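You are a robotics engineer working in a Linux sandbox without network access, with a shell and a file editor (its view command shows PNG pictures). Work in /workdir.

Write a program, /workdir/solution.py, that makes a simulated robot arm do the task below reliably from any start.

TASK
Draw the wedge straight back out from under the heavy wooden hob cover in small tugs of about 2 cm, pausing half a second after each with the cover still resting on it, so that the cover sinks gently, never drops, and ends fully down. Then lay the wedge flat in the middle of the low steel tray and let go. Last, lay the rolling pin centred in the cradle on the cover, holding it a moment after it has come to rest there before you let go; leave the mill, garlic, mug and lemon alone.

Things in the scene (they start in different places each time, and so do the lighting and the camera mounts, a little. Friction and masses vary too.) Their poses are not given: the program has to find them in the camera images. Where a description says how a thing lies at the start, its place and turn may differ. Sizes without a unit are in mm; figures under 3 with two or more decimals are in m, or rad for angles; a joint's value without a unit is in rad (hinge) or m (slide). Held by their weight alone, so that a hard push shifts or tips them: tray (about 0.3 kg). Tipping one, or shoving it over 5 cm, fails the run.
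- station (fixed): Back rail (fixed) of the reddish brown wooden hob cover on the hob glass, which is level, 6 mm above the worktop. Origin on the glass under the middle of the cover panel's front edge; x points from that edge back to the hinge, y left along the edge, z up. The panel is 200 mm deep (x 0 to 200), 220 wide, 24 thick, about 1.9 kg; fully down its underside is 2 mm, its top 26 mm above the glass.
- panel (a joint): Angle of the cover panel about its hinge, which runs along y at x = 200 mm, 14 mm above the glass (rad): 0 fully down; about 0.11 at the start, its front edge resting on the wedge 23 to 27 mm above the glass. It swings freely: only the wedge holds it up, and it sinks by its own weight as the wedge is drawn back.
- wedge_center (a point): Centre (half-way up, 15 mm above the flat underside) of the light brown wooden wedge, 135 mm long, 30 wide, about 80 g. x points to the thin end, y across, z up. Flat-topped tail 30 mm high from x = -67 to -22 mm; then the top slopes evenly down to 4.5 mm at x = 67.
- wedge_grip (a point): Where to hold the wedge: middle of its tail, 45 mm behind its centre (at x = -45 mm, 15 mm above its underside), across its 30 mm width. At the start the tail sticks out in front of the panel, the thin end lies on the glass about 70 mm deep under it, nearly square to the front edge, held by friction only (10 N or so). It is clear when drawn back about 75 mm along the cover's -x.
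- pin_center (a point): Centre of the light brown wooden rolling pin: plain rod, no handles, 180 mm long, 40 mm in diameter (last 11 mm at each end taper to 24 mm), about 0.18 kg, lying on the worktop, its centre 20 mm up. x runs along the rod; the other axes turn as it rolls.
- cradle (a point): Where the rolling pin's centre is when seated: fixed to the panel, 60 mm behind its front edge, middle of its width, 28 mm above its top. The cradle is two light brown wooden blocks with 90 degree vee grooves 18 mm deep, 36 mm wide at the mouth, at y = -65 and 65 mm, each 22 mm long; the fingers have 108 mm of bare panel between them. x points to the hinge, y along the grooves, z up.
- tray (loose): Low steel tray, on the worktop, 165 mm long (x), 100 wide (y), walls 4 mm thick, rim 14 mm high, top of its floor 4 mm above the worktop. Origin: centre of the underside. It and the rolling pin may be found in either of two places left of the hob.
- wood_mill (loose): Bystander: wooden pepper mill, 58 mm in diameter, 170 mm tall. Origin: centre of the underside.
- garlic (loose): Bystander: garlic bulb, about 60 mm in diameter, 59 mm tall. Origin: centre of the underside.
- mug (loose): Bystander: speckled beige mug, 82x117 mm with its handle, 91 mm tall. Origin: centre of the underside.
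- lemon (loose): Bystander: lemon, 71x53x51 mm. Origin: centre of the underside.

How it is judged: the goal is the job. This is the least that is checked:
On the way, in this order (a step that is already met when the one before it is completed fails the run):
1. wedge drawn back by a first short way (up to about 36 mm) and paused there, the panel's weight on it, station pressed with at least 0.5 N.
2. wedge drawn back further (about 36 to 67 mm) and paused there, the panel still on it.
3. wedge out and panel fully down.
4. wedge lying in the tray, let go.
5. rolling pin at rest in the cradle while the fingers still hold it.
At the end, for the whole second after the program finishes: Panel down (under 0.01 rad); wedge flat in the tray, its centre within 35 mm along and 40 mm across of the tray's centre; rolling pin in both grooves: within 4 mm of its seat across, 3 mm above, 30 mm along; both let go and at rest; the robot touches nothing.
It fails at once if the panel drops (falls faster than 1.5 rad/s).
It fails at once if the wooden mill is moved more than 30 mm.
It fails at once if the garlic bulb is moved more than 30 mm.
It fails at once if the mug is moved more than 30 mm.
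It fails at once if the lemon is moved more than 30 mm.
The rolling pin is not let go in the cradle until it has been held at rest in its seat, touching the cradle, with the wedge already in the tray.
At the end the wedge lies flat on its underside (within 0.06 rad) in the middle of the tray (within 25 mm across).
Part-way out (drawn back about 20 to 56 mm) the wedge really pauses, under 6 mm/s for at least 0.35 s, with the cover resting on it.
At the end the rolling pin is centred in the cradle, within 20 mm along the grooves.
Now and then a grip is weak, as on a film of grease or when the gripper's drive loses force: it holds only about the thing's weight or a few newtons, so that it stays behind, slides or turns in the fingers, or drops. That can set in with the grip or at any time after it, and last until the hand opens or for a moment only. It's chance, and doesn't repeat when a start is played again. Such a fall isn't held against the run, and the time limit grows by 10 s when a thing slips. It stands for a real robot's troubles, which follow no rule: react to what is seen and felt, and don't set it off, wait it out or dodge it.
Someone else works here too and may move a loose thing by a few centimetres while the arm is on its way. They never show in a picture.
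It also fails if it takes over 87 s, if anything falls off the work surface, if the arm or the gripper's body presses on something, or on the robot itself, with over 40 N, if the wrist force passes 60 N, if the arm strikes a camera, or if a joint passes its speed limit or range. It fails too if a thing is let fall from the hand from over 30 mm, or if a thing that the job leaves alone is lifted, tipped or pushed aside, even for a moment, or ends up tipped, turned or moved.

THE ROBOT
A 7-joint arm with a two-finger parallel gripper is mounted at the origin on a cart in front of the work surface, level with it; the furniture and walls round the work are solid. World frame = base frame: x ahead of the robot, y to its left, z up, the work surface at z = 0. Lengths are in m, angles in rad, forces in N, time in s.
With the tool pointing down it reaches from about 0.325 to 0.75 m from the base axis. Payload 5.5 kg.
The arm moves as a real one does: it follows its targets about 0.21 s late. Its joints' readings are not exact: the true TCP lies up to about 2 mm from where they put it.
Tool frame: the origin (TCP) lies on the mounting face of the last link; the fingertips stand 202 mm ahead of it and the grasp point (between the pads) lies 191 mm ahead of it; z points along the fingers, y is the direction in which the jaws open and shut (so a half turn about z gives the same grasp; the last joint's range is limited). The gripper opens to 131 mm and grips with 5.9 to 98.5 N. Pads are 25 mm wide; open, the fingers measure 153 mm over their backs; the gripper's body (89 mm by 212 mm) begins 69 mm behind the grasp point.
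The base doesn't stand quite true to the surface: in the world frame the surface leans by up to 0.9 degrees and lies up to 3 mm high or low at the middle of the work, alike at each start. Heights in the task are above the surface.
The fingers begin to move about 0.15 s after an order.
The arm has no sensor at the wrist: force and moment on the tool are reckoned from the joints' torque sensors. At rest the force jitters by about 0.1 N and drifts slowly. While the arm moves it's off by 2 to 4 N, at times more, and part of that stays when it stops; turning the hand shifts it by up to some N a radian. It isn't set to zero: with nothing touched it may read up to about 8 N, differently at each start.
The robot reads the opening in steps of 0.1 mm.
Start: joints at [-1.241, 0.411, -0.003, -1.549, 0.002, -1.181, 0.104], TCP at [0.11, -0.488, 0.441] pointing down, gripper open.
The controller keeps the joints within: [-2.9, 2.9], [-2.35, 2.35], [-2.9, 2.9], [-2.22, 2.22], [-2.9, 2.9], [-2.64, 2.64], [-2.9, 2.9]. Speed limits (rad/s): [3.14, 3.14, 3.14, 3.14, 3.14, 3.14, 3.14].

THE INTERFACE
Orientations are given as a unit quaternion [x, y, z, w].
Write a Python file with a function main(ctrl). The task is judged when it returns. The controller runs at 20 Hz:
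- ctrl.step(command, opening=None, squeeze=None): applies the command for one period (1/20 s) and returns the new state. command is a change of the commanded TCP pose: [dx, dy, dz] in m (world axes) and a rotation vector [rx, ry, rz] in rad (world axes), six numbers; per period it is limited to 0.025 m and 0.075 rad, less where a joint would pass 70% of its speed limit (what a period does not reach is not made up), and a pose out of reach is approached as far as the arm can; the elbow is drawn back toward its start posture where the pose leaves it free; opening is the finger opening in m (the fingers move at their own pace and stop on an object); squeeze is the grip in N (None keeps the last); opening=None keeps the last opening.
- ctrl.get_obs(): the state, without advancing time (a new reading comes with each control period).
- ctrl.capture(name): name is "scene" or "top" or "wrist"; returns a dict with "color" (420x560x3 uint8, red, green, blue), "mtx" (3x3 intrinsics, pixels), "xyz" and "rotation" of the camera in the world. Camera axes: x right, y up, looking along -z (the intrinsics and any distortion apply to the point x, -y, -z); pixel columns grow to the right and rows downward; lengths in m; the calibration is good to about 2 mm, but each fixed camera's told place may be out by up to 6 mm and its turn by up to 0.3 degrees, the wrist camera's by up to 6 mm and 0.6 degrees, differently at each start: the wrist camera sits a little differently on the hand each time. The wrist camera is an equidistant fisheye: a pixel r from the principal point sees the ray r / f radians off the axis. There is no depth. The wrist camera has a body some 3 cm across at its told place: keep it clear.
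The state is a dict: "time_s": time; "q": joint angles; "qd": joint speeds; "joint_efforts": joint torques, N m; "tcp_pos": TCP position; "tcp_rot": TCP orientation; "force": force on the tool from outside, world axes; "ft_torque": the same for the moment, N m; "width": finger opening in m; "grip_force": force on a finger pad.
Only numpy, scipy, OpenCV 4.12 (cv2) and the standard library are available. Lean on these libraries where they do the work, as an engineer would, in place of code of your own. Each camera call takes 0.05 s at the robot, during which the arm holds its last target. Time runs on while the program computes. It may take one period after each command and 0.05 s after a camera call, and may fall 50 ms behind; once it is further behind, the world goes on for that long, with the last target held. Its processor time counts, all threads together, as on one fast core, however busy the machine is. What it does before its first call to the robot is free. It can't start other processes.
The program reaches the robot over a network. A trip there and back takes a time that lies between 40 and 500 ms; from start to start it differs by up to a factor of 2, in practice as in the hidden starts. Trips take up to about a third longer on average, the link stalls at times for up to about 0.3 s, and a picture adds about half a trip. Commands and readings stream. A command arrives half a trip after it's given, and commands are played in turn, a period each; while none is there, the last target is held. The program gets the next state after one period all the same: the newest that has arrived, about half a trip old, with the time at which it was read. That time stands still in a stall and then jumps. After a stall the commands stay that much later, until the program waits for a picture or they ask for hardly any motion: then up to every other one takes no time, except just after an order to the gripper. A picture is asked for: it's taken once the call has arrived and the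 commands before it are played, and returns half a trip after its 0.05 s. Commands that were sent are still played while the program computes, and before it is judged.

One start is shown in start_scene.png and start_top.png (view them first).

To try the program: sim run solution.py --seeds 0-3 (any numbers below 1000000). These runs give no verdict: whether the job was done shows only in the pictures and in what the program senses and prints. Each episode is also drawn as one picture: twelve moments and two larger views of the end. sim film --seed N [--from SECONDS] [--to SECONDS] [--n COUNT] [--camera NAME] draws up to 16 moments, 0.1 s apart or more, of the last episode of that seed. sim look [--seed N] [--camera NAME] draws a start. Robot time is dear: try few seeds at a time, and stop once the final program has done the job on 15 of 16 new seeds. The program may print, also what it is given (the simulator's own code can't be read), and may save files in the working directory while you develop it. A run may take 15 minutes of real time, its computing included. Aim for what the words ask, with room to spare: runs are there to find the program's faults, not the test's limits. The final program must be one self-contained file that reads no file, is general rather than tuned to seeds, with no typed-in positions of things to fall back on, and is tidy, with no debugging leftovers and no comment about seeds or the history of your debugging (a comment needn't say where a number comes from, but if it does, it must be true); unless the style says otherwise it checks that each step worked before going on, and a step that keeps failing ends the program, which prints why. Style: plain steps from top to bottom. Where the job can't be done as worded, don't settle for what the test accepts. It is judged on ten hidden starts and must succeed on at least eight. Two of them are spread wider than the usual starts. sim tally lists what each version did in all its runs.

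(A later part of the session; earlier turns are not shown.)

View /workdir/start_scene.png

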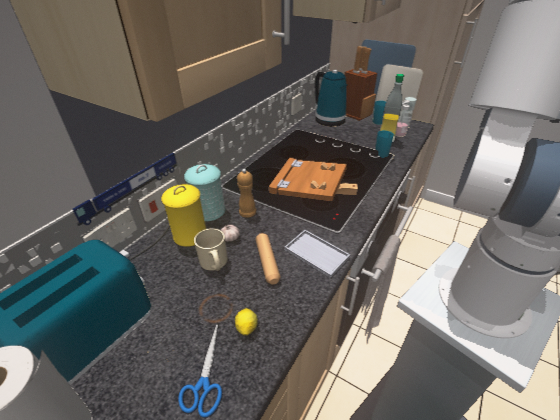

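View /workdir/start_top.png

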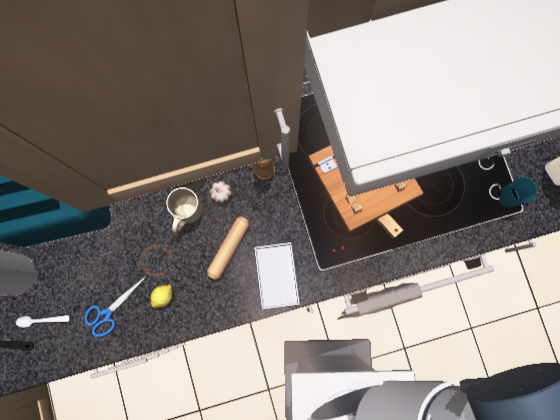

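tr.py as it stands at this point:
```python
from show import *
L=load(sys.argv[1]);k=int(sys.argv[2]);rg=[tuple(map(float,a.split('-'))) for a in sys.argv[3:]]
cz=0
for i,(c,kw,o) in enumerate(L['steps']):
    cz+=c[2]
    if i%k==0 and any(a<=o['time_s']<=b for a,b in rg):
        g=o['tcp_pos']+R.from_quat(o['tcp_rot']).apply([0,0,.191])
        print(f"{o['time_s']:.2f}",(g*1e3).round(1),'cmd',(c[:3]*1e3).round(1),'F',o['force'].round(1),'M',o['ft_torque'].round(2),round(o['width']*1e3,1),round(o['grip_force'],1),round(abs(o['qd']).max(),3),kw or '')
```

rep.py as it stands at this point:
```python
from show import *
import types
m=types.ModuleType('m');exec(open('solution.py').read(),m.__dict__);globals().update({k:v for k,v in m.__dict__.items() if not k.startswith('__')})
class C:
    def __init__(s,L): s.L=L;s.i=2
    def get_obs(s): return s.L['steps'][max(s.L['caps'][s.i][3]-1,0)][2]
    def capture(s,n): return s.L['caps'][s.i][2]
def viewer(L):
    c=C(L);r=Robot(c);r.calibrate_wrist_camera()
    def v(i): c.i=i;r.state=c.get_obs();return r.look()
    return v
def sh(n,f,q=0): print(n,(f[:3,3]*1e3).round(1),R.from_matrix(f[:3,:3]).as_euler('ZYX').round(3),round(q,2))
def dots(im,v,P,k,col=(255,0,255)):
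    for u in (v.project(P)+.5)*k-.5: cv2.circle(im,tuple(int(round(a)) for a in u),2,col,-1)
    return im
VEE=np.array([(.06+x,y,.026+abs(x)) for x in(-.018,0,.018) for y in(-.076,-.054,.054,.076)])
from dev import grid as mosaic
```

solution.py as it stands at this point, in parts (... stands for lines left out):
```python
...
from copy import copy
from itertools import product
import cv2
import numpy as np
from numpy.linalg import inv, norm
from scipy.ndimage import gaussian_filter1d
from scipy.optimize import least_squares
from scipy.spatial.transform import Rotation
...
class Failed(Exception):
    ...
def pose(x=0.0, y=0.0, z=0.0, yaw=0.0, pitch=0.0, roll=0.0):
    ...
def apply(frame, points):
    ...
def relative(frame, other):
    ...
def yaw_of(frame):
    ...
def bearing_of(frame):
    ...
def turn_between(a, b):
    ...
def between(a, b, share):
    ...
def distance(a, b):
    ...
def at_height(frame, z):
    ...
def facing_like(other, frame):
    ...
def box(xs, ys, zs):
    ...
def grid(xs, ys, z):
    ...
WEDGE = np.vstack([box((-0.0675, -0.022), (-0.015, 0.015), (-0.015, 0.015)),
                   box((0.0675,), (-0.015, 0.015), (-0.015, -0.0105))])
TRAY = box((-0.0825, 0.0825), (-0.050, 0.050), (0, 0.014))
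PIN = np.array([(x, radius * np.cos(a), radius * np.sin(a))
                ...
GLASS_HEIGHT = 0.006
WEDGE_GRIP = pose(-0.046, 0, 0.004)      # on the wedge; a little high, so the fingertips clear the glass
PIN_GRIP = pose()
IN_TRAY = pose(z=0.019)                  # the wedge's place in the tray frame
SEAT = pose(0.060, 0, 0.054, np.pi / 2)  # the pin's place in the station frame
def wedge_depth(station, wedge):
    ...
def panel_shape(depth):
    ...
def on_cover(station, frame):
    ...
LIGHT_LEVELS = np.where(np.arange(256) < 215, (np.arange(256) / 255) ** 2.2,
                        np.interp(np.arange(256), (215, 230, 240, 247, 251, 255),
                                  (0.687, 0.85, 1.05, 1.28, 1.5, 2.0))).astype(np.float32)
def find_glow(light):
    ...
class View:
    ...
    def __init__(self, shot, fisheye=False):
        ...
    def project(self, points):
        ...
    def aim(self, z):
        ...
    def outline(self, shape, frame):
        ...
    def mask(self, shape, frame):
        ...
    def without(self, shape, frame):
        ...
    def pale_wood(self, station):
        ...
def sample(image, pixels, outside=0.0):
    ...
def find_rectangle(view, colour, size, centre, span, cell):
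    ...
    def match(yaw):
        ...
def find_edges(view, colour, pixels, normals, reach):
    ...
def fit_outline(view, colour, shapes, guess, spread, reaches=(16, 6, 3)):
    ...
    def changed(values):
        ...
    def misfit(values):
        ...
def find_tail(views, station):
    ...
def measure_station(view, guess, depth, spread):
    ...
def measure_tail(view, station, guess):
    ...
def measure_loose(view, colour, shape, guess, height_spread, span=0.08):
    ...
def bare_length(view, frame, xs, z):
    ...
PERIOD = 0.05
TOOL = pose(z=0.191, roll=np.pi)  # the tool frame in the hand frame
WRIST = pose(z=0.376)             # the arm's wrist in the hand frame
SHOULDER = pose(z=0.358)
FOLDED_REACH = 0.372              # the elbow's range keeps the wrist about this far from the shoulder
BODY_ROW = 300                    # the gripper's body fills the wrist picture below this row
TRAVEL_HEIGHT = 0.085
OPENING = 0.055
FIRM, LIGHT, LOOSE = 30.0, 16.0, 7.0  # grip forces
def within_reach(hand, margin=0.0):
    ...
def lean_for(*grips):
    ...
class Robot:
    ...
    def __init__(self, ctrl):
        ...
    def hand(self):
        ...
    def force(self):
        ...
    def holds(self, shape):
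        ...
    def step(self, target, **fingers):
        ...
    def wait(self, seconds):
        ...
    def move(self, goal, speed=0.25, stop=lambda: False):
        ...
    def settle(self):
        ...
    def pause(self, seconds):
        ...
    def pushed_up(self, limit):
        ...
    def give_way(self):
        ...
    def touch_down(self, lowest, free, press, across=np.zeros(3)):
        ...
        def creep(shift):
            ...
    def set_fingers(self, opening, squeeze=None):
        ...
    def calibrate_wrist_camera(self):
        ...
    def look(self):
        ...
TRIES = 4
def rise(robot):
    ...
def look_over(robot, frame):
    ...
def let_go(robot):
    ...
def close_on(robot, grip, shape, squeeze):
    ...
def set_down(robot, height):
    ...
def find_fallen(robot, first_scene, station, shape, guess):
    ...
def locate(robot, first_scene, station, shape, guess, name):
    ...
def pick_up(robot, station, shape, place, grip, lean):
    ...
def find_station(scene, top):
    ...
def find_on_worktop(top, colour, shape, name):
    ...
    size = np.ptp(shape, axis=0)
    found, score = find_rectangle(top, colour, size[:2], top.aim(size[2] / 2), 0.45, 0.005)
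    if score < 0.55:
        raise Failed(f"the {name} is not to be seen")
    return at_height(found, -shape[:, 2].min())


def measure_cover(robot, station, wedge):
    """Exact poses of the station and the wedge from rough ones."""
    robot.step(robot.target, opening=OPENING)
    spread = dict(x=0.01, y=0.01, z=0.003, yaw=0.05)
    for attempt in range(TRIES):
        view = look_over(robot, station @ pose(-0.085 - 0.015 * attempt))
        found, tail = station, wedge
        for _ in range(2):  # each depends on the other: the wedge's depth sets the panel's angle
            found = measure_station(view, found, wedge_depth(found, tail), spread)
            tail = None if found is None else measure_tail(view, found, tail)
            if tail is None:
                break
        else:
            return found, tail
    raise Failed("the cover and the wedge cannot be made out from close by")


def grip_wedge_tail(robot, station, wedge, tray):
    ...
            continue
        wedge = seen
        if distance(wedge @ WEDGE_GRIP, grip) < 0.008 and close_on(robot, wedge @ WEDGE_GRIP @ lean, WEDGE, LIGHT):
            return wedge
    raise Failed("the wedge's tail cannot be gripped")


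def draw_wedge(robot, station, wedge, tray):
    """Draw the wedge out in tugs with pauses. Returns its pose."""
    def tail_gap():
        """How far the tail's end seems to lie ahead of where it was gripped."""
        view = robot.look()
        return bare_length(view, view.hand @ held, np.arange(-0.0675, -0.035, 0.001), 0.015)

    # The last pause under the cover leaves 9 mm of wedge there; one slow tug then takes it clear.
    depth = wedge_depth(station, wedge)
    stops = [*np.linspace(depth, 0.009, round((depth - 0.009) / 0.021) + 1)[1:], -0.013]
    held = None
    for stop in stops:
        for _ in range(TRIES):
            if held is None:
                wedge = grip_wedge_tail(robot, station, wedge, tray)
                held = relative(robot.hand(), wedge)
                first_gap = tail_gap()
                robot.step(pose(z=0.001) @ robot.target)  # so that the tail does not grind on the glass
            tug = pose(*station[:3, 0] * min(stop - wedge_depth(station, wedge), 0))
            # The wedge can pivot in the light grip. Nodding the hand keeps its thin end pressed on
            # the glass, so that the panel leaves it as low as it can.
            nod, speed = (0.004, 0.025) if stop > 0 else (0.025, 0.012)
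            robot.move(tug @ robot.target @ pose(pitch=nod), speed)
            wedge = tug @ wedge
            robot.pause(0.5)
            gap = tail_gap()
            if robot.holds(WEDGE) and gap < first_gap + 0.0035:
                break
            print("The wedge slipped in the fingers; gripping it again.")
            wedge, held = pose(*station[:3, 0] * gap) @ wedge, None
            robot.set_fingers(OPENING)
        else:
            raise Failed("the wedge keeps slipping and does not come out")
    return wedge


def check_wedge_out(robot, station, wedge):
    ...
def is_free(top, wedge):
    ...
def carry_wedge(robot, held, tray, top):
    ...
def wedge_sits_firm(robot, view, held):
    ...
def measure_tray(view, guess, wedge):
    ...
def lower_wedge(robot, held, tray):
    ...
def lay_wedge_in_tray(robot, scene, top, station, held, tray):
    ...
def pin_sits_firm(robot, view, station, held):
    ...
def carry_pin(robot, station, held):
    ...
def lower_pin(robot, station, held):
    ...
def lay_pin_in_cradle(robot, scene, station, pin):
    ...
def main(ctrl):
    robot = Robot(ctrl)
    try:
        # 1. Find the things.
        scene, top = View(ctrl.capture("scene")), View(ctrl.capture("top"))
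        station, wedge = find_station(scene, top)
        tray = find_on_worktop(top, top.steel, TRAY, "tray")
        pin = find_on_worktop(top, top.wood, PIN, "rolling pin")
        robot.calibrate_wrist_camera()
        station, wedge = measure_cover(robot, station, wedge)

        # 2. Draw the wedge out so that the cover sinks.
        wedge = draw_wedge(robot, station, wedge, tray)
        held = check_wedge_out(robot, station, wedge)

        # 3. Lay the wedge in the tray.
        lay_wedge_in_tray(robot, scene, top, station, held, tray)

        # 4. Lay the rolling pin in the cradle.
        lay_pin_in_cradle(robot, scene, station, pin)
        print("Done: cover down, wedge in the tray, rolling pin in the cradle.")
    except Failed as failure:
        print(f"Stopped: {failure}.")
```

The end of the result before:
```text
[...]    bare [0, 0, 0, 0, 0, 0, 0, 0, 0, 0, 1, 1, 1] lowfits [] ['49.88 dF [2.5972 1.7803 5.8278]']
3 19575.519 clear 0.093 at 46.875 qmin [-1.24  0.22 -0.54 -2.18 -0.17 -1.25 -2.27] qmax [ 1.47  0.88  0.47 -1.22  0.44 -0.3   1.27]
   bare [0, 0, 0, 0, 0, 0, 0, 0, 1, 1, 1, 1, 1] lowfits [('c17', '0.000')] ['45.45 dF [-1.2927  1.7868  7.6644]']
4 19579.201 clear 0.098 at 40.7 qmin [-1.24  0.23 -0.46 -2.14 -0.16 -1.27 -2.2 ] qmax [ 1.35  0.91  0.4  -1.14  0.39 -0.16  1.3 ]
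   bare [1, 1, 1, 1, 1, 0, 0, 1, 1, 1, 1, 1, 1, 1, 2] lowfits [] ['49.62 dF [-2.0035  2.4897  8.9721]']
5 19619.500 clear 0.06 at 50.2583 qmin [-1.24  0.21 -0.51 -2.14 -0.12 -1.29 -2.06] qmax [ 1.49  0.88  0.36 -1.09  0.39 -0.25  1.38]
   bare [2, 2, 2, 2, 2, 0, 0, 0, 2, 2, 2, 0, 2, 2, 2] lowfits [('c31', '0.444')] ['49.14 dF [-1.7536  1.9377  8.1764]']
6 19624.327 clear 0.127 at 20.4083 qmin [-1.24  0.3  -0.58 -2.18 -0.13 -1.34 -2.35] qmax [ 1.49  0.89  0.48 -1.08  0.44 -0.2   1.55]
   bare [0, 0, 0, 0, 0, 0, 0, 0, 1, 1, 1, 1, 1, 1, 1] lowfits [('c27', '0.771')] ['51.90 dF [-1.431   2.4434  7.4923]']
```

```bash
cd /workdir; python3 tr.py 19583 4 5.5-19 25-31 43-50; cat > t3.py <<'E'
from rep import *
import re
for sd,k in re.findall(r'seed (\d+):.*?log ([\d.]+)',open('last.txt').read(),re.S):
    L=load(k);V=viewer(L)
    g=lambda e:[float(x) for x in re.findall(r'-?\d+\.\d+',e.split(':')[1])]
    a=g([e for e in L['ev'] if 'measure_cover' in e][0]);st=pose(*np.array(a[:3])/1e3,a[3]);w=pose(*np.array(a[6:9])/1e3,a[9])
    T=np.array([s[2]['time_s'] for s in L['steps']]);P=np.array([s[2]['tcp_pos']+R.from_quat(s[2]['tcp_rot']).apply([0,0,.191]) for s in L['steps']]);F=np.array([s[2]['force'] for s in L['steps']])
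    tt=lambda n:float([e for e in L['ev'] if n in e][0].split()[0])
    t0,t1=tt('close_on'),tt('draw_wedge');t=np.arange(t0,t1,.05);p=np.stack([np.interp(t,T,P[:,i]) for i in range(3)],1);f=np.interp(t,T,F[:,2])
    v=norm(np.gradient(p,.05,axis=0),axis=1);d=-(p-p[0])@st[:3,0];sl=np.r_[0,v<.005,0];b=np.flatnonzero(np.diff(sl)).reshape(-1,2)
    dep=wedge_depth(st,w);i=np.argmax(d>dep-.002)
    print(sd,'depth',round(dep*1e3),'pauses',[(round(d[j-1]*1e3),round(float(j-i_)*.05,2)) for i_,j in b if j-i_>5],'Fz before exit',(f[i-3:i+6:2]-f[0]).round(0),'Fmax at',T[F[:,2].argmax()])
    for e in L['ev']:
        if 'RELEASE' in e:
            c=int(e.split()[1][1:]);o=[]
            for j in(c,c+1):
                vw=V(j);fr,q=fit_outline(vw,vw.pale_wood(st),[PIN],st@SEAT,dict(x=.01,y=.005,z=.003,yaw=.02));o.append(relative(st@SEAT,fr)[:3,3]*1e3)
            print('    held',o[0].round(1),'freed',o[1].round(1),round(q,2))
E
python3 t3.py; python3 show.py 19619 >/dev/null
```

View /workdir/m.png

```text
5.66 [501.1 -40.4  28.1] cmd [0. 0. 0.] F [-1.4  0.9 -3.6] M [ 0.11  0.25 -0.07] 55.0 0.0 0.097 
5.86 [502.1 -40.2  24.7] cmd [0. 0. 0.] F [-1.5  0.5 -3.1] M [ 0.09  0.24 -0.09] 55.0 0.0 0.053 
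6.05 [502.9 -40.3  24.5] cmd [0. 0. 0.] F [-1.8  0.8 -2.9] M [ 0.09  0.25 -0.08] 55.0 0.0 0.05 
6.25 [503.5 -40.4  24.5] cmd [0. 0. 0.] F [-1.3  0.7 -3.2] M [ 0.09  0.26 -0.08] 45.5 0.0 0.047 
6.45 [503.  -40.4  24.4] cmd [0. 0. 0.] F [-1.6  0.2 -1.4] M [ 0.13  0.24 -0.11] 30.0 16.0 0.042 
6.81 [503.  -40.4  24.4] cmd [-0.4 -0.2  0. ] F [-0.2 -0.7 -1.5] M [-0.04 -0.09 -0.21] 30.0 16.0 0.015 
7.01 [501.8 -40.1  24.4] cmd [-1.4 -0.5  0. ] F [ 0.4  0.2 -5.3] M [ 0.03 -0.17 -0.18] 30.0 16.0 0.046 
7.21 [500.4 -40.8  24.4] cmd [-1.7 -0.7  0. ] F [ 0.9  2.  -1.5] M [ 0.47 -0.46 -0.1 ] 30.0 16.0 0.067 
7.41 [494.2 -42.1  24.3] cmd [-1.2 -0.5  0. ] F [1.7 1.5 2.4] M [ 0.38 -0.95 -0.19] 30.0 16.0 0.096 
7.61 [487.9 -43.8  24.3] cmd [-0.1 -0.1  0. ] F [1.3 2.5 2.7] M [ 0.72 -0.92 -0.11] 30.0 16.0 0.079 
7.81 [484.4 -45.2  24.2] cmd [0. 0. 0.] F [1.  2.5 0.9] M [ 0.76 -0.82 -0.1 ] 30.0 16.0 0.048 
8.01 [483.2 -46.2  24.2] cmd [0. 0. 0.] F [0.4 3.7 0.7] M [ 1.06 -0.56  0.07] 30.0 16.0 0.032 
8.21 [481.9 -47.8  24.2] cmd [0. 0. 0.] F [-0.6  3.6 -2.3] M [ 0.94 -0.26  0.1 ] 30.0 16.0 0.028 
8.41 [481.  -48.5  24.3] cmd [0. 0. 0.] F [-0.1  1.6 -6.5] M [ 0.46 -0.14 -0.1 ] 30.0 16.0 0.026 
8.61 [480.3 -48.5  24.5] cmd [0. 0. 0.] F [-1.2 -0.2 -8.2] M [ 0.03  0.27 -0.21] 30.0 16.0 0.027 
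8.81 [480.4 -48.5  25. ] cmd [0. 0. 0.] F [ -3.7  -2.  -11. ] M [-0.52  1.27 -0.22] 30.0 16.0 0.024 
9.01 [480.5 -48.4  25.4] cmd [0. 0. 0.] F [ -6.7  -2.5 -11.3] M [-0.74  1.99 -0.12] 30.0 16.0 0.019 
9.36 [480.7 -48.3  26.1] cmd [-0.4 -0.2  0. ] F [ -7.2  -2.6 -11.3] M [-0.67  2.12 -0.09] 30.0 16.0 0.009 
9.55 [480.7 -48.3  26.2] cmd [-1.4 -0.5  0. ] F [ -6.6  -1.9 -11.3] M [-0.54  1.94 -0.11] 30.0 16.0 0.033 
9.75 [480.7 -48.4  26.3] cmd [-1.7 -0.6  0. ] F [ -3.   -1.6 -11.2] M [-0.48  1.13 -0.24] 30.0 16.0 0.046 
9.95 [477.6 -48.6  25. ] cmd [-1.2 -0.5  0. ] F [ 0.1  1.3 -7.4] M [ 0.51 -0.1  -0.14] 30.0 16.0 0.07 
10.16 [469.6 -52.5  24.9] cmd [-0.1 -0.1  0. ] F [-0.3  1.2 -8.2] M [ 0.5   0.17 -0.03] 30.0 16.0 0.075 
10.36 [464.4 -55.1  25.1] cmd [0. 0. 0.] F [-0.2  0.8 -9. ] M [ 0.4   0.35 -0.04] 30.0 16.0 0.047 
10.55 [462.9 -55.8  25.2] cmd [0. 0. 0.] F [-0.4  1.  -9.2] M [ 0.43  0.39 -0.04] 30.0 16.0 0.03 
10.76 [462.2 -56.5  25.2] cmd [0. 0. 0.] F [-0.9  1.7 -9.5] M [0.56 0.59 0.1 ] 30.0 16.0 0.016 
10.96 [461.7 -57.3  25.3] cmd [0. 0. 0.] F [ -0.8   1.  -10.2] M [0.49 0.68 0.08] 30.0 16.0 0.015 
11.16 [461.6 -57.1  25.5] cmd [0. 0. 0.] F [ -1.   -1.4 -10.5] M [-0.18  0.78 -0.22] 30.0 16.0 0.015 
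11.35 [461.7 -57.   25.9] cmd [0. 0. 0.] F [-4.3 -4.1 -9.7] M [-0.78  1.52 -0.32] 30.0 16.0 0.014 
11.80 [461.8 -56.9  26.5] cmd [-0.4 -0.2  0. ] F [-5.7 -4.5 -9.9] M [-0.86  1.81 -0.3 ] 30.0 16.0 0.007 
11.99 [461.8 -56.9  26.6] cmd [-1.4 -0.5  0. ] F [-5.3 -4.3 -9.6] M [-0.79  1.71 -0.29] 30.0 16.0 0.021 
12.20 [461.8 -56.8  26.6] cmd [-1.7 -0.6  0. ] F [-1.5 -4.9 -9.8] M [-0.9   0.83 -0.59] 30.0 16.0 0.057 
12.39 [454.9 -57.8  24.5] cmd [-1.2 -0.5  0. ] F [ 0.7  0.7 -5.3] M [ 0.65 -0.18 -0.03] 30.0 16.0 0.099 
12.60 [447.2 -61.5  24.9] cmd [-0.1 -0.1  0. ] F [ 0.2  0.5 -7.2] M [ 0.51  0.16 -0.03] 30.0 16.0 0.065 
12.80 [443.7 -63.   25.1] cmd [0. 0. 0.] F [ 0.2  0.2 -7.5] M [ 0.31  0.29 -0.1 ] 30.0 16.0 0.026 
12.99 [442.9 -63.3  25.1] cmd [0. 0. 0.] F [-0.3  0.8 -7.2] M [0.48 0.39 0.03] 30.0 16.0 0.02 
13.20 [442.4 -64.   25.1] cmd [0. 0. 0.] F [-0.7  1.5 -7.8] M [0.58 0.51 0.1 ] 30.0 16.0 0.013 
13.40 [442.  -64.7  25.2] cmd [0. 0. 0.] F [-0.9  1.2 -7.8] M [0.53 0.58 0.1 ] 30.0 16.0 0.011 
13.59 [441.9 -64.8  25.4] cmd [0. 0. 0.] F [-1.1 -0.6 -8.2] M [ 0.13  0.59 -0.13] 30.0 16.0 0.012 
13.79 [441.9 -64.7  25.7] cmd [0. 0. 0.] F [-3.2 -3.1 -7.6] M [-0.43  1.1  -0.26] 30.0 16.0 0.013 
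14.16 [442.  -64.5  26. ] cmd [-0.1 -0.   0. ] F [-5.5 -4.6 -7. ] M [-0.79  1.64 -0.31] 30.0 16.0 0.009 
14.35 [442.  -64.5  26.1] cmd [-0.3 -0.1  0. ] F [-5.3 -4.3 -7.1] M [-0.74  1.59 -0.3 ] 30.0 16.0 0.008 
14.56 [442.  -64.5  26.2] cmd [-0.5 -0.2  0. ] F [-3.5 -3.2 -7.8] M [-0.47  1.26 -0.27] 30.0 16.0 0.011 
14.75 [442.1 -64.7  26.5] cmd [-0.6 -0.2  0. ] F [-1.  -1.2 -8.4] M [-0.01  0.77 -0.18] 30.0 16.0 0.017 
14.95 [441.2 -65.6  26.4] cmd [-0.7 -0.2  0. ] F [ 0.5  1.1 -6.7] M [ 0.55  0.22 -0.02] 30.0 16.0 0.022 
15.16 [435.5 -67.4  25.5] cmd [-0.7 -0.2  0. ] F [-1.6  0.8 -3.1] M [ 0.43 -0.08 -0.1 ] 30.0 16.0 0.059 
15.36 [430.6 -68.6  24.7] cmd [-0.6 -0.2  0. ] F [-0.9  0.9 -3. ] M [ 0.44 -0.11 -0.09] 30.0 16.0 0.025 
15.56 [426.7 -69.7  24.1] cmd [-0.4 -0.1  0. ] F [-1.1  1.1 -2.3] M [ 0.36 -0.15 -0.08] 30.0 16.0 0.02 
15.75 [424.3 -70.7  23.9] cmd [-0.2 -0.1  0. ] F [-0.7  1.2 -1.5] M [ 0.42 -0.31 -0.08] 30.0 16.0 0.014 
15.95 [422.2 -71.3  24.5] cmd [0. 0. 0.] F [-1.6  1.3 -4.6] M [ 0.13  0.22 -0.08] 30.0 16.0 0.011 
16.16 [422.  -71.6  24.9] cmd [0. 0. 0.] F [-1.7  1.4 -4.5] M [ 0.11  0.26 -0.07] 30.0 16.0 0.005 
16.35 [421.9 -71.7  25. ] cmd [0. 0. 0.] F [-1.4  1.4 -4.6] M [ 0.11  0.27 -0.08] 30.0 16.0 0.004 
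16.56 [421.8 -71.7  25.1] cmd [0. 0. 0.] F [-1.5  1.4 -4.6] M [ 0.11  0.27 -0.07] 30.0 16.0 0.004 
17.12 [421.5 -71.6  25.1] cmd [0.  0.  2.6] F [-1.5  1.1 -5.1] M [ 0.13  0.28 -0.07] 29.9 30.0 0.001 
17.32 [420.3 -71.2  26.4] cmd [0. 0. 7.] F [-1.9  1.2 -5.8] M [ 0.13  0.31 -0.08] 29.9 30.0 0.112 
17.53 [421.7 -71.2  45.1] cmd [0.  0.  5.4] F [-1.   0.8 -6.4] M [ 0.2   0.32 -0.05] 29.9 30.0 0.318 
17.73 [422.7 -71.2  69.9] cmd [0. 0. 0.] F [-1.4  0.5 -5.3] M [ 0.24  0.3  -0.07] 29.9 30.0 0.288 
18.08 [422.  -71.5  84.4] cmd [-0.3  8.1  0. ] F [-1.3  0.3 -5.5] M [ 0.16  0.3  -0.08] 29.9 30.0 0.072 
18.27 [424.2 -60.8  86. ] cmd [-0.3  9.4  0. ] F [-0.1  0.1 -4.3] M [ 0.04  0.19 -0.05] 29.9 30.0 0.485 
18.48 [424.5 -26.7  86.9] cmd [-0.   1.3  0. ] F [-1.6  1.1 -5.3] M [ 0.23  0.27 -0.1 ] 29.9 30.0 0.665 
18.82 [423.9   2.4  88.1] cmd [-0.3  8.1  0. ] F [-1.1  0.6 -5.6] M [ 0.22  0.3  -0.06] 29.9 30.0 0.143 
18.97 [422.2   8.2  86.5] cmd [-0.3  9.4  0. ] F [-1.2  0.4 -5.7] M [ 0.11  0.28 -0.07] 29.9 30.0 0.418 
25.06 [429.1 290.7  31.5] cmd [ 0.   0.  -0.3] F [-0.4 -0.5 -4.5] M [ 0.31  0.18 -0.02] 29.9 30.0 0.031 
25.35 [429.  290.6  29.4] cmd [ 0.   0.  -0.3] F [-0.5 -0.3 -4.9] M [ 0.35  0.18 -0.02] 29.9 30.0 0.018 
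25.56 [429.  290.5  28.5] cmd [ 0.   0.  -0.3] F [-0.5 -0.5 -4.5] M [ 0.33  0.17 -0.03] 29.9 30.0 0.026 
25.75 [429.  290.5  27.4] cmd [ 0.   0.  -0.3] F [-0.8 -0.4 -4.6] M [ 0.34  0.17 -0.03] 29.9 30.0 0.025 
25.96 [429.  290.5  26.1] cmd [ 0.   0.  -0.3] F [-0.3 -0.4 -4.5] M [ 0.33  0.19 -0.01] 29.9 30.0 0.023 
26.16 [429.  290.5  24.9] cmd [ 0.   0.  -0.3] F [-0.5 -0.6 -3.8] M [0.33 0.11 0.01] 29.9 30.0 0.022 
26.36 [429.7 290.7  24.6] cmd [0. 0. 0.] F [-3.4 -1.2  8.4] M [ 0.33  0.12 -0.04] 29.9 30.0 0.022 
26.55 [430.5 290.9  24.5] cmd [0.  0.  0.1] F [-5.3 -1.6 17.8] M [ 0.43  0.25 -0.05] 29.9 30.0 0.021 
26.75 [430.7 290.9  24.5] cmd [0.  0.  0.2] F [-6.6 -1.4 24. ] M [ 0.58  0.3  -0.04] 29.9 30.0 0.019 
26.96 [430.9 290.9  24.5] cmd [0.  0.  0.3] F [-8.3 -0.9 30.3] M [ 0.72  0.39 -0.01] 29.9 30.0 0.02 
27.16 [431.1 290.9  24.5] cmd [0.  0.  0.3] F [-7.5 -0.6 29.7] M [0.81 0.26 0.  ] 29.9 30.0 0.017 
27.35 [431.1 290.9  24.5] cmd [0.  0.  0.2] F [-2.  -0.4 14.1] M [ 0.76 -0.42 -0.01] 29.9 30.0 0.017 
27.55 [430.6 290.6  24.6] cmd [0. 0. 0.] F [ 0.5 -0.6  2.8] M [ 0.61 -0.59  0.01] 29.9 30.0 0.017 
27.76 [428.8 289.6  24.8] cmd [ 0.  0. -0.] F [-0.2 -0.6 -2.8] M [ 0.39 -0.23 -0.  ] 29.9 30.0 0.033 
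27.96 [428.5 290.   26.8] cmd [ 0.   0.  -0.1] F [-0.5 -0.6 -5.1] M [ 0.39  0.16 -0.03] 29.9 30.0 0.02 
28.15 [428.8 290.3  27.6] cmd [ 0.   0.  -0.1] F [-0.3 -0.5 -5.3] M [ 0.39  0.17 -0.  ] 29.9 30.0 0.011 
28.36 [428.7 290.2  27.6] cmd [ 0.   0.  -0.1] F [-0.4 -0.5 -5.3] M [ 0.37  0.17 -0.01] 29.9 30.0 0.011 
28.55 [428.5 290.   27.4] cmd [ 0.   0.  -0.1] F [-0.3 -0.6 -5.1] M [ 0.39  0.17 -0.  ] 29.9 30.0 0.011 
28.76 [428.5 290.   27.1] cmd [ 0.   0.  -0.1] F [-0.1 -0.4 -5.1] M [0.38 0.17 0.02] 29.9 30.0 0.016 
28.96 [428.8 290.3  26.9] cmd [ 0.   0.  -0.1] F [-0.1 -0.6 -4.8] M [0.35 0.19 0.01] 29.9 30.0 0.01 
29.16 [428.9 290.4  26.7] cmd [ 0.   0.  -0.1] F [ 0.2 -0.7 -5. ] M [0.36 0.2  0.01] 29.9 30.0 0.008 
29.36 [429.  290.5  26.5] cmd [ 0.   0.  -0.1] F [-0.2 -0.7 -5. ] M [0.36 0.17 0.01] 29.9 30.0 0.007 
29.55 [429.  290.5  26.3] cmd [ 0.   0.  -0.1] F [-0.1 -0.7 -4.8] M [0.36 0.18 0.01] 29.9 30.0 0.007 
29.76 [429.1 290.6  26.1] cmd [ 0.   0.  -0.1] F [-0.3 -0.7 -4.8] M [ 0.34  0.19 -0.01] 29.9 30.0 0.008 
29.96 [429.1 290.7  25.8] cmd [0. 0. 0.] F [-0.4 -1.  -4.8] M [ 0.36  0.17 -0.01] 29.9 30.0 0.007 
30.16 [429.3 290.7  25.8] cmd [0. 0. 0.] F [-0.4 -0.7 -3.7] M [ 0.37  0.12 -0.  ] 41.0 0.0 0.007 
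30.36 [429.1 290.7  25.6] cmd [0.  0.  3.9] F [-0.4 -0.8 -3.8] M [ 0.34  0.13 -0.  ] 54.8 0.0 0.005 
30.55 [428.7 290.3  26.4] cmd [0.  0.  7.3] F [ 0.  -0.2 -5.3] M [0.41 0.1  0.  ] 55.0 0.0 0.138 
30.63 [426.9 288.8  32. ] cmd [-0.8  0.   0.5] F [-0.8 -0.8 -4.9] M [ 0.37  0.12 -0.02] 55.0 0.0 0.245 
30.96 [429.2 291.   66.5] cmd [-4.9  0.1  3.3] F [-0.5 -0.5 -4.1] M [ 0.4   0.1  -0.02] 55.0 0.0 0.078 
43.00 [546.4 -45.3  89.8] cmd [ 4.9  1.9 -0.2] F [-3.6 -0.4 -6.7] M [-0.42  0.19 -0.02] 39.6 30.0 0.307 
43.21 [579.3 -31.8  89.6] cmd [ 1.5  0.6 -0.1] F [-2.8 -0.6 -7.4] M [-0.44  0.27 -0.06] 39.6 30.0 0.245 
43.55 [602.4 -21.4  90.1] cmd [0. 0. 0.] F [-2.2 -0.3 -6.2] M [-0.49  0.28 -0.03] 39.6 30.0 0.031 
43.74 [604.8 -18.6  90.7] cmd [0. 0. 0.] F [-2.1  0.1 -5.7] M [-0.45  0.27 -0.01] 39.6 30.0 0.039 
43.80 [605.  -18.3  90.7] cmd [0. 0. 0.] F [-2.2  0.3 -5.7] M [-0.44  0.28 -0.01] 39.6 30.0 0.056 
44.15 [604.9 -20.9  90.4] cmd [0. 0. 0.] F [-2.3 -0.3 -6. ] M [-0.5   0.33 -0.  ] 39.6 30.0 0.02 
44.66 [604.2 -21.2  90.3] cmd [-0.  -0.1 -3.4] F [-2.2 -0.1 -6. ] M [-0.5   0.3  -0.01] 39.6 30.0 0.018 
44.86 [604.1 -21.4  84.7] cmd [-0.  -0.1 -1.8] F [-2.7  0.  -5.8] M [-0.5   0.24  0.02] 39.6 30.0 0.119 
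45.06 [605.3 -22.   73.7] cmd [0. 0. 0.] F [-2.6 -0.3 -6.2] M [-0.51  0.24 -0.  ] 39.7 16.0 0.065 
45.26 [604.8 -22.   70.2] cmd [0. 0. 0.] F [-3.  -0.2 -5.9] M [-0.51  0.28  0.01] 39.7 16.0 0.027 
45.45 [604.  -21.9  69.5] cmd [ 0.   0.  -0.3] F [-2.6 -0.1 -5.9] M [-0.51  0.27  0.  ] 39.7 16.0 0.026 
45.66 [602.8 -21.6  68.4] cmd [ 0.   0.  -0.3] F [-2.4 -0.4 -5.9] M [-0.5   0.29 -0.01] 39.7 16.0 0.022 
45.85 [602.4 -21.5  67.5] cmd [ 0.   0.  -0.3] F [-2.5 -0.3 -6.2] M [-0.5  0.3 -0. ] 39.7 16.0 0.022 
46.06 [603.6 -21.8  67.2] cmd [ 0.   0.  -0.3] F [-2.4 -0.5 -6.3] M [-0.49  0.32 -0.03] 39.7 16.0 0.02 
46.26 [603.8 -21.9  66.1] cmd [ 0.   0.  -0.3] F [-2.4 -0.7 -6.1] M [-0.5   0.32 -0.01] 39.7 16.0 0.019 
46.45 [604.  -21.9  65. ] cmd [ 0.   0.  -0.3] F [-2.3 -0.2 -6.1] M [-0.51  0.31 -0.  ] 39.7 16.0 0.018 
46.65 [604.  -21.9  63.8] cmd [ 0.   0.  -0.3] F [-2.3 -0.2 -6.5] M [-0.51  0.33  0.01] 39.7 16.0 0.016 
46.85 [604.  -21.9  62.6] cmd [ 0.   0.  -0.3] F [-2.3 -0.2 -6.4] M [-0.51  0.32  0.  ] 39.7 16.0 0.015 
47.05 [604.  -21.9  61.4] cmd [ 0.   0.  -0.3] F [-2.1 -0.6 -6.2] M [-0.5   0.33 -0.02] 39.7 16.0 0.013 
47.25 [604.3 -21.8  60.6] cmd [ 0.   0.  -0.3] F [-3.3  0.2 -1.6] M [-0.14  0.41 -0.07] 39.7 16.0 0.012 
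47.46 [604.4 -21.8  60.5] cmd [-0.1 -0.   0. ] F [-6.8 -0.  11.7] M [0.8  1.01 0.13] 39.7 16.0 0.012 
47.65 [604.4 -21.8  60.5] cmd [-0.1 -0.   0.1] F [-7.1  0.2  9.4] M [0.67 1.11 0.16] 39.7 16.0 0.011 
47.85 [604.4 -21.8  60.5] cmd [-0.1 -0.   0. ] F [-5.9  0.5  6.9] M [0.54 0.92 0.11] 39.7 16.0 0.01 
48.06 [604.4 -21.8  60.5] cmd [-0. -0.  0.] F [-4.7  0.7  4.6] M [0.44 0.65 0.02] 39.7 16.0 0.009 
48.26 [604.3 -21.8  60.5] cmd [-0. -0. -0.] F [-3.4  0.9  2.5] M [ 0.34  0.46 -0.05] 39.7 16.0 0.009 
48.45 [604.3 -21.8  60.6] cmd [0. 0. 0.] F [-2.7  1.   0.8] M [ 0.25  0.33 -0.11] 39.7 16.0 0.009 
48.66 [604.3 -21.8  60.6] cmd [0. 0. 0.] F [-2.   1.5 -1.1] M [ 0.28  0.17 -0.18] 39.7 16.0 0.008 
48.85 [604.4 -22.3  60.7] cmd [0. 0. 0.] F [-1.2  1.7 -1.8] M [ 0.22 -0.01 -0.16] 39.7 16.0 0.008 
49.05 [604.4 -22.3  60.6] cmd [0. 0. 0.] F [0.  1.8 0.9] M [ 0.43 -0.32 -0.24] 39.7 16.0 0.008 
49.26 [604.4 -22.3  60.6] cmd [0. 0. 0.] F [0.1 1.8 1. ] M [ 0.43 -0.3  -0.23] 39.7 16.0 0.006 
49.62 [604.4 -22.3  60.6] cmd [0. 0. 0.] F [-0.   1.8  1. ] M [ 0.41 -0.3  -0.25] 39.6 30.0 0.003 
49.83 [602.6 -23.   59.6] cmd [0. 0. 0.] F [-2.6  0.1 -5.4] M [-0.45  0.37  0.05] 50.6 0.0 0.015 
1 depth 72 pauses [(0, 0.45), (22, 1.15), (43, 1.2), (64, 1.6), (85, 0.55)] Fz before exit [-0. -0. -0.  0.  5.] Fmax at 27.9333
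    held [-0.4  1.   2.5] freed [-0.6  1.   2.9] 0.92
2 depth 73 pauses [(0, 0.4), (24, 1.25), (44, 1.3), (66, 1.85), (87, 0.65)] Fz before exit [-3. -2. -2. -1. -1.] Fmax at 27.1083
    held [ 1.6 -1.  -4.3] freed [0.2 0.6 0. ] 0.86
3 depth 71 pauses [(0, 0.3), (22, 1.2), (43, 1.2), (64, 1.9), (85, 0.6)] Fz before exit [-2. -1. -1. -1. -1.] Fmax at 25.4583
    held [0.4 0.4 0.1] freed [-0.1  0.6  1.2] 0.93
4 depth 73 pauses [(0, 0.45), (23, 1.15), (44, 1.2), (66, 1.9), (87, 0.6)] Fz before exit [-0. -1.  0.  1.  1.] Fmax at 28.3
    held [ 1.5 -1.6 -5.4] freed [-0.4  0.3  0.2] 0.83
5 depth 71 pauses [(0, 0.45), (22, 1.2), (43, 1.2), (64, 1.95), (85, 0.6)] Fz before exit [-1. -0.  0.  1.  6.] Fmax at 28.1667
    held [-0.4  0.9  2.3] freed [-0.2  0.7  1.8] 0.89
6 depth 74 pauses [(0, 0.45), (25, 1.3), (45, 1.55), (67, 1.55), (88, 0.55)] Fz before exit [-3. -0.  1.  1.  1.] Fmax at 48.6667
    held [ 0.2 -0.4 -1.6] freed [-0.  -0.4 -1. ] 0.88
```

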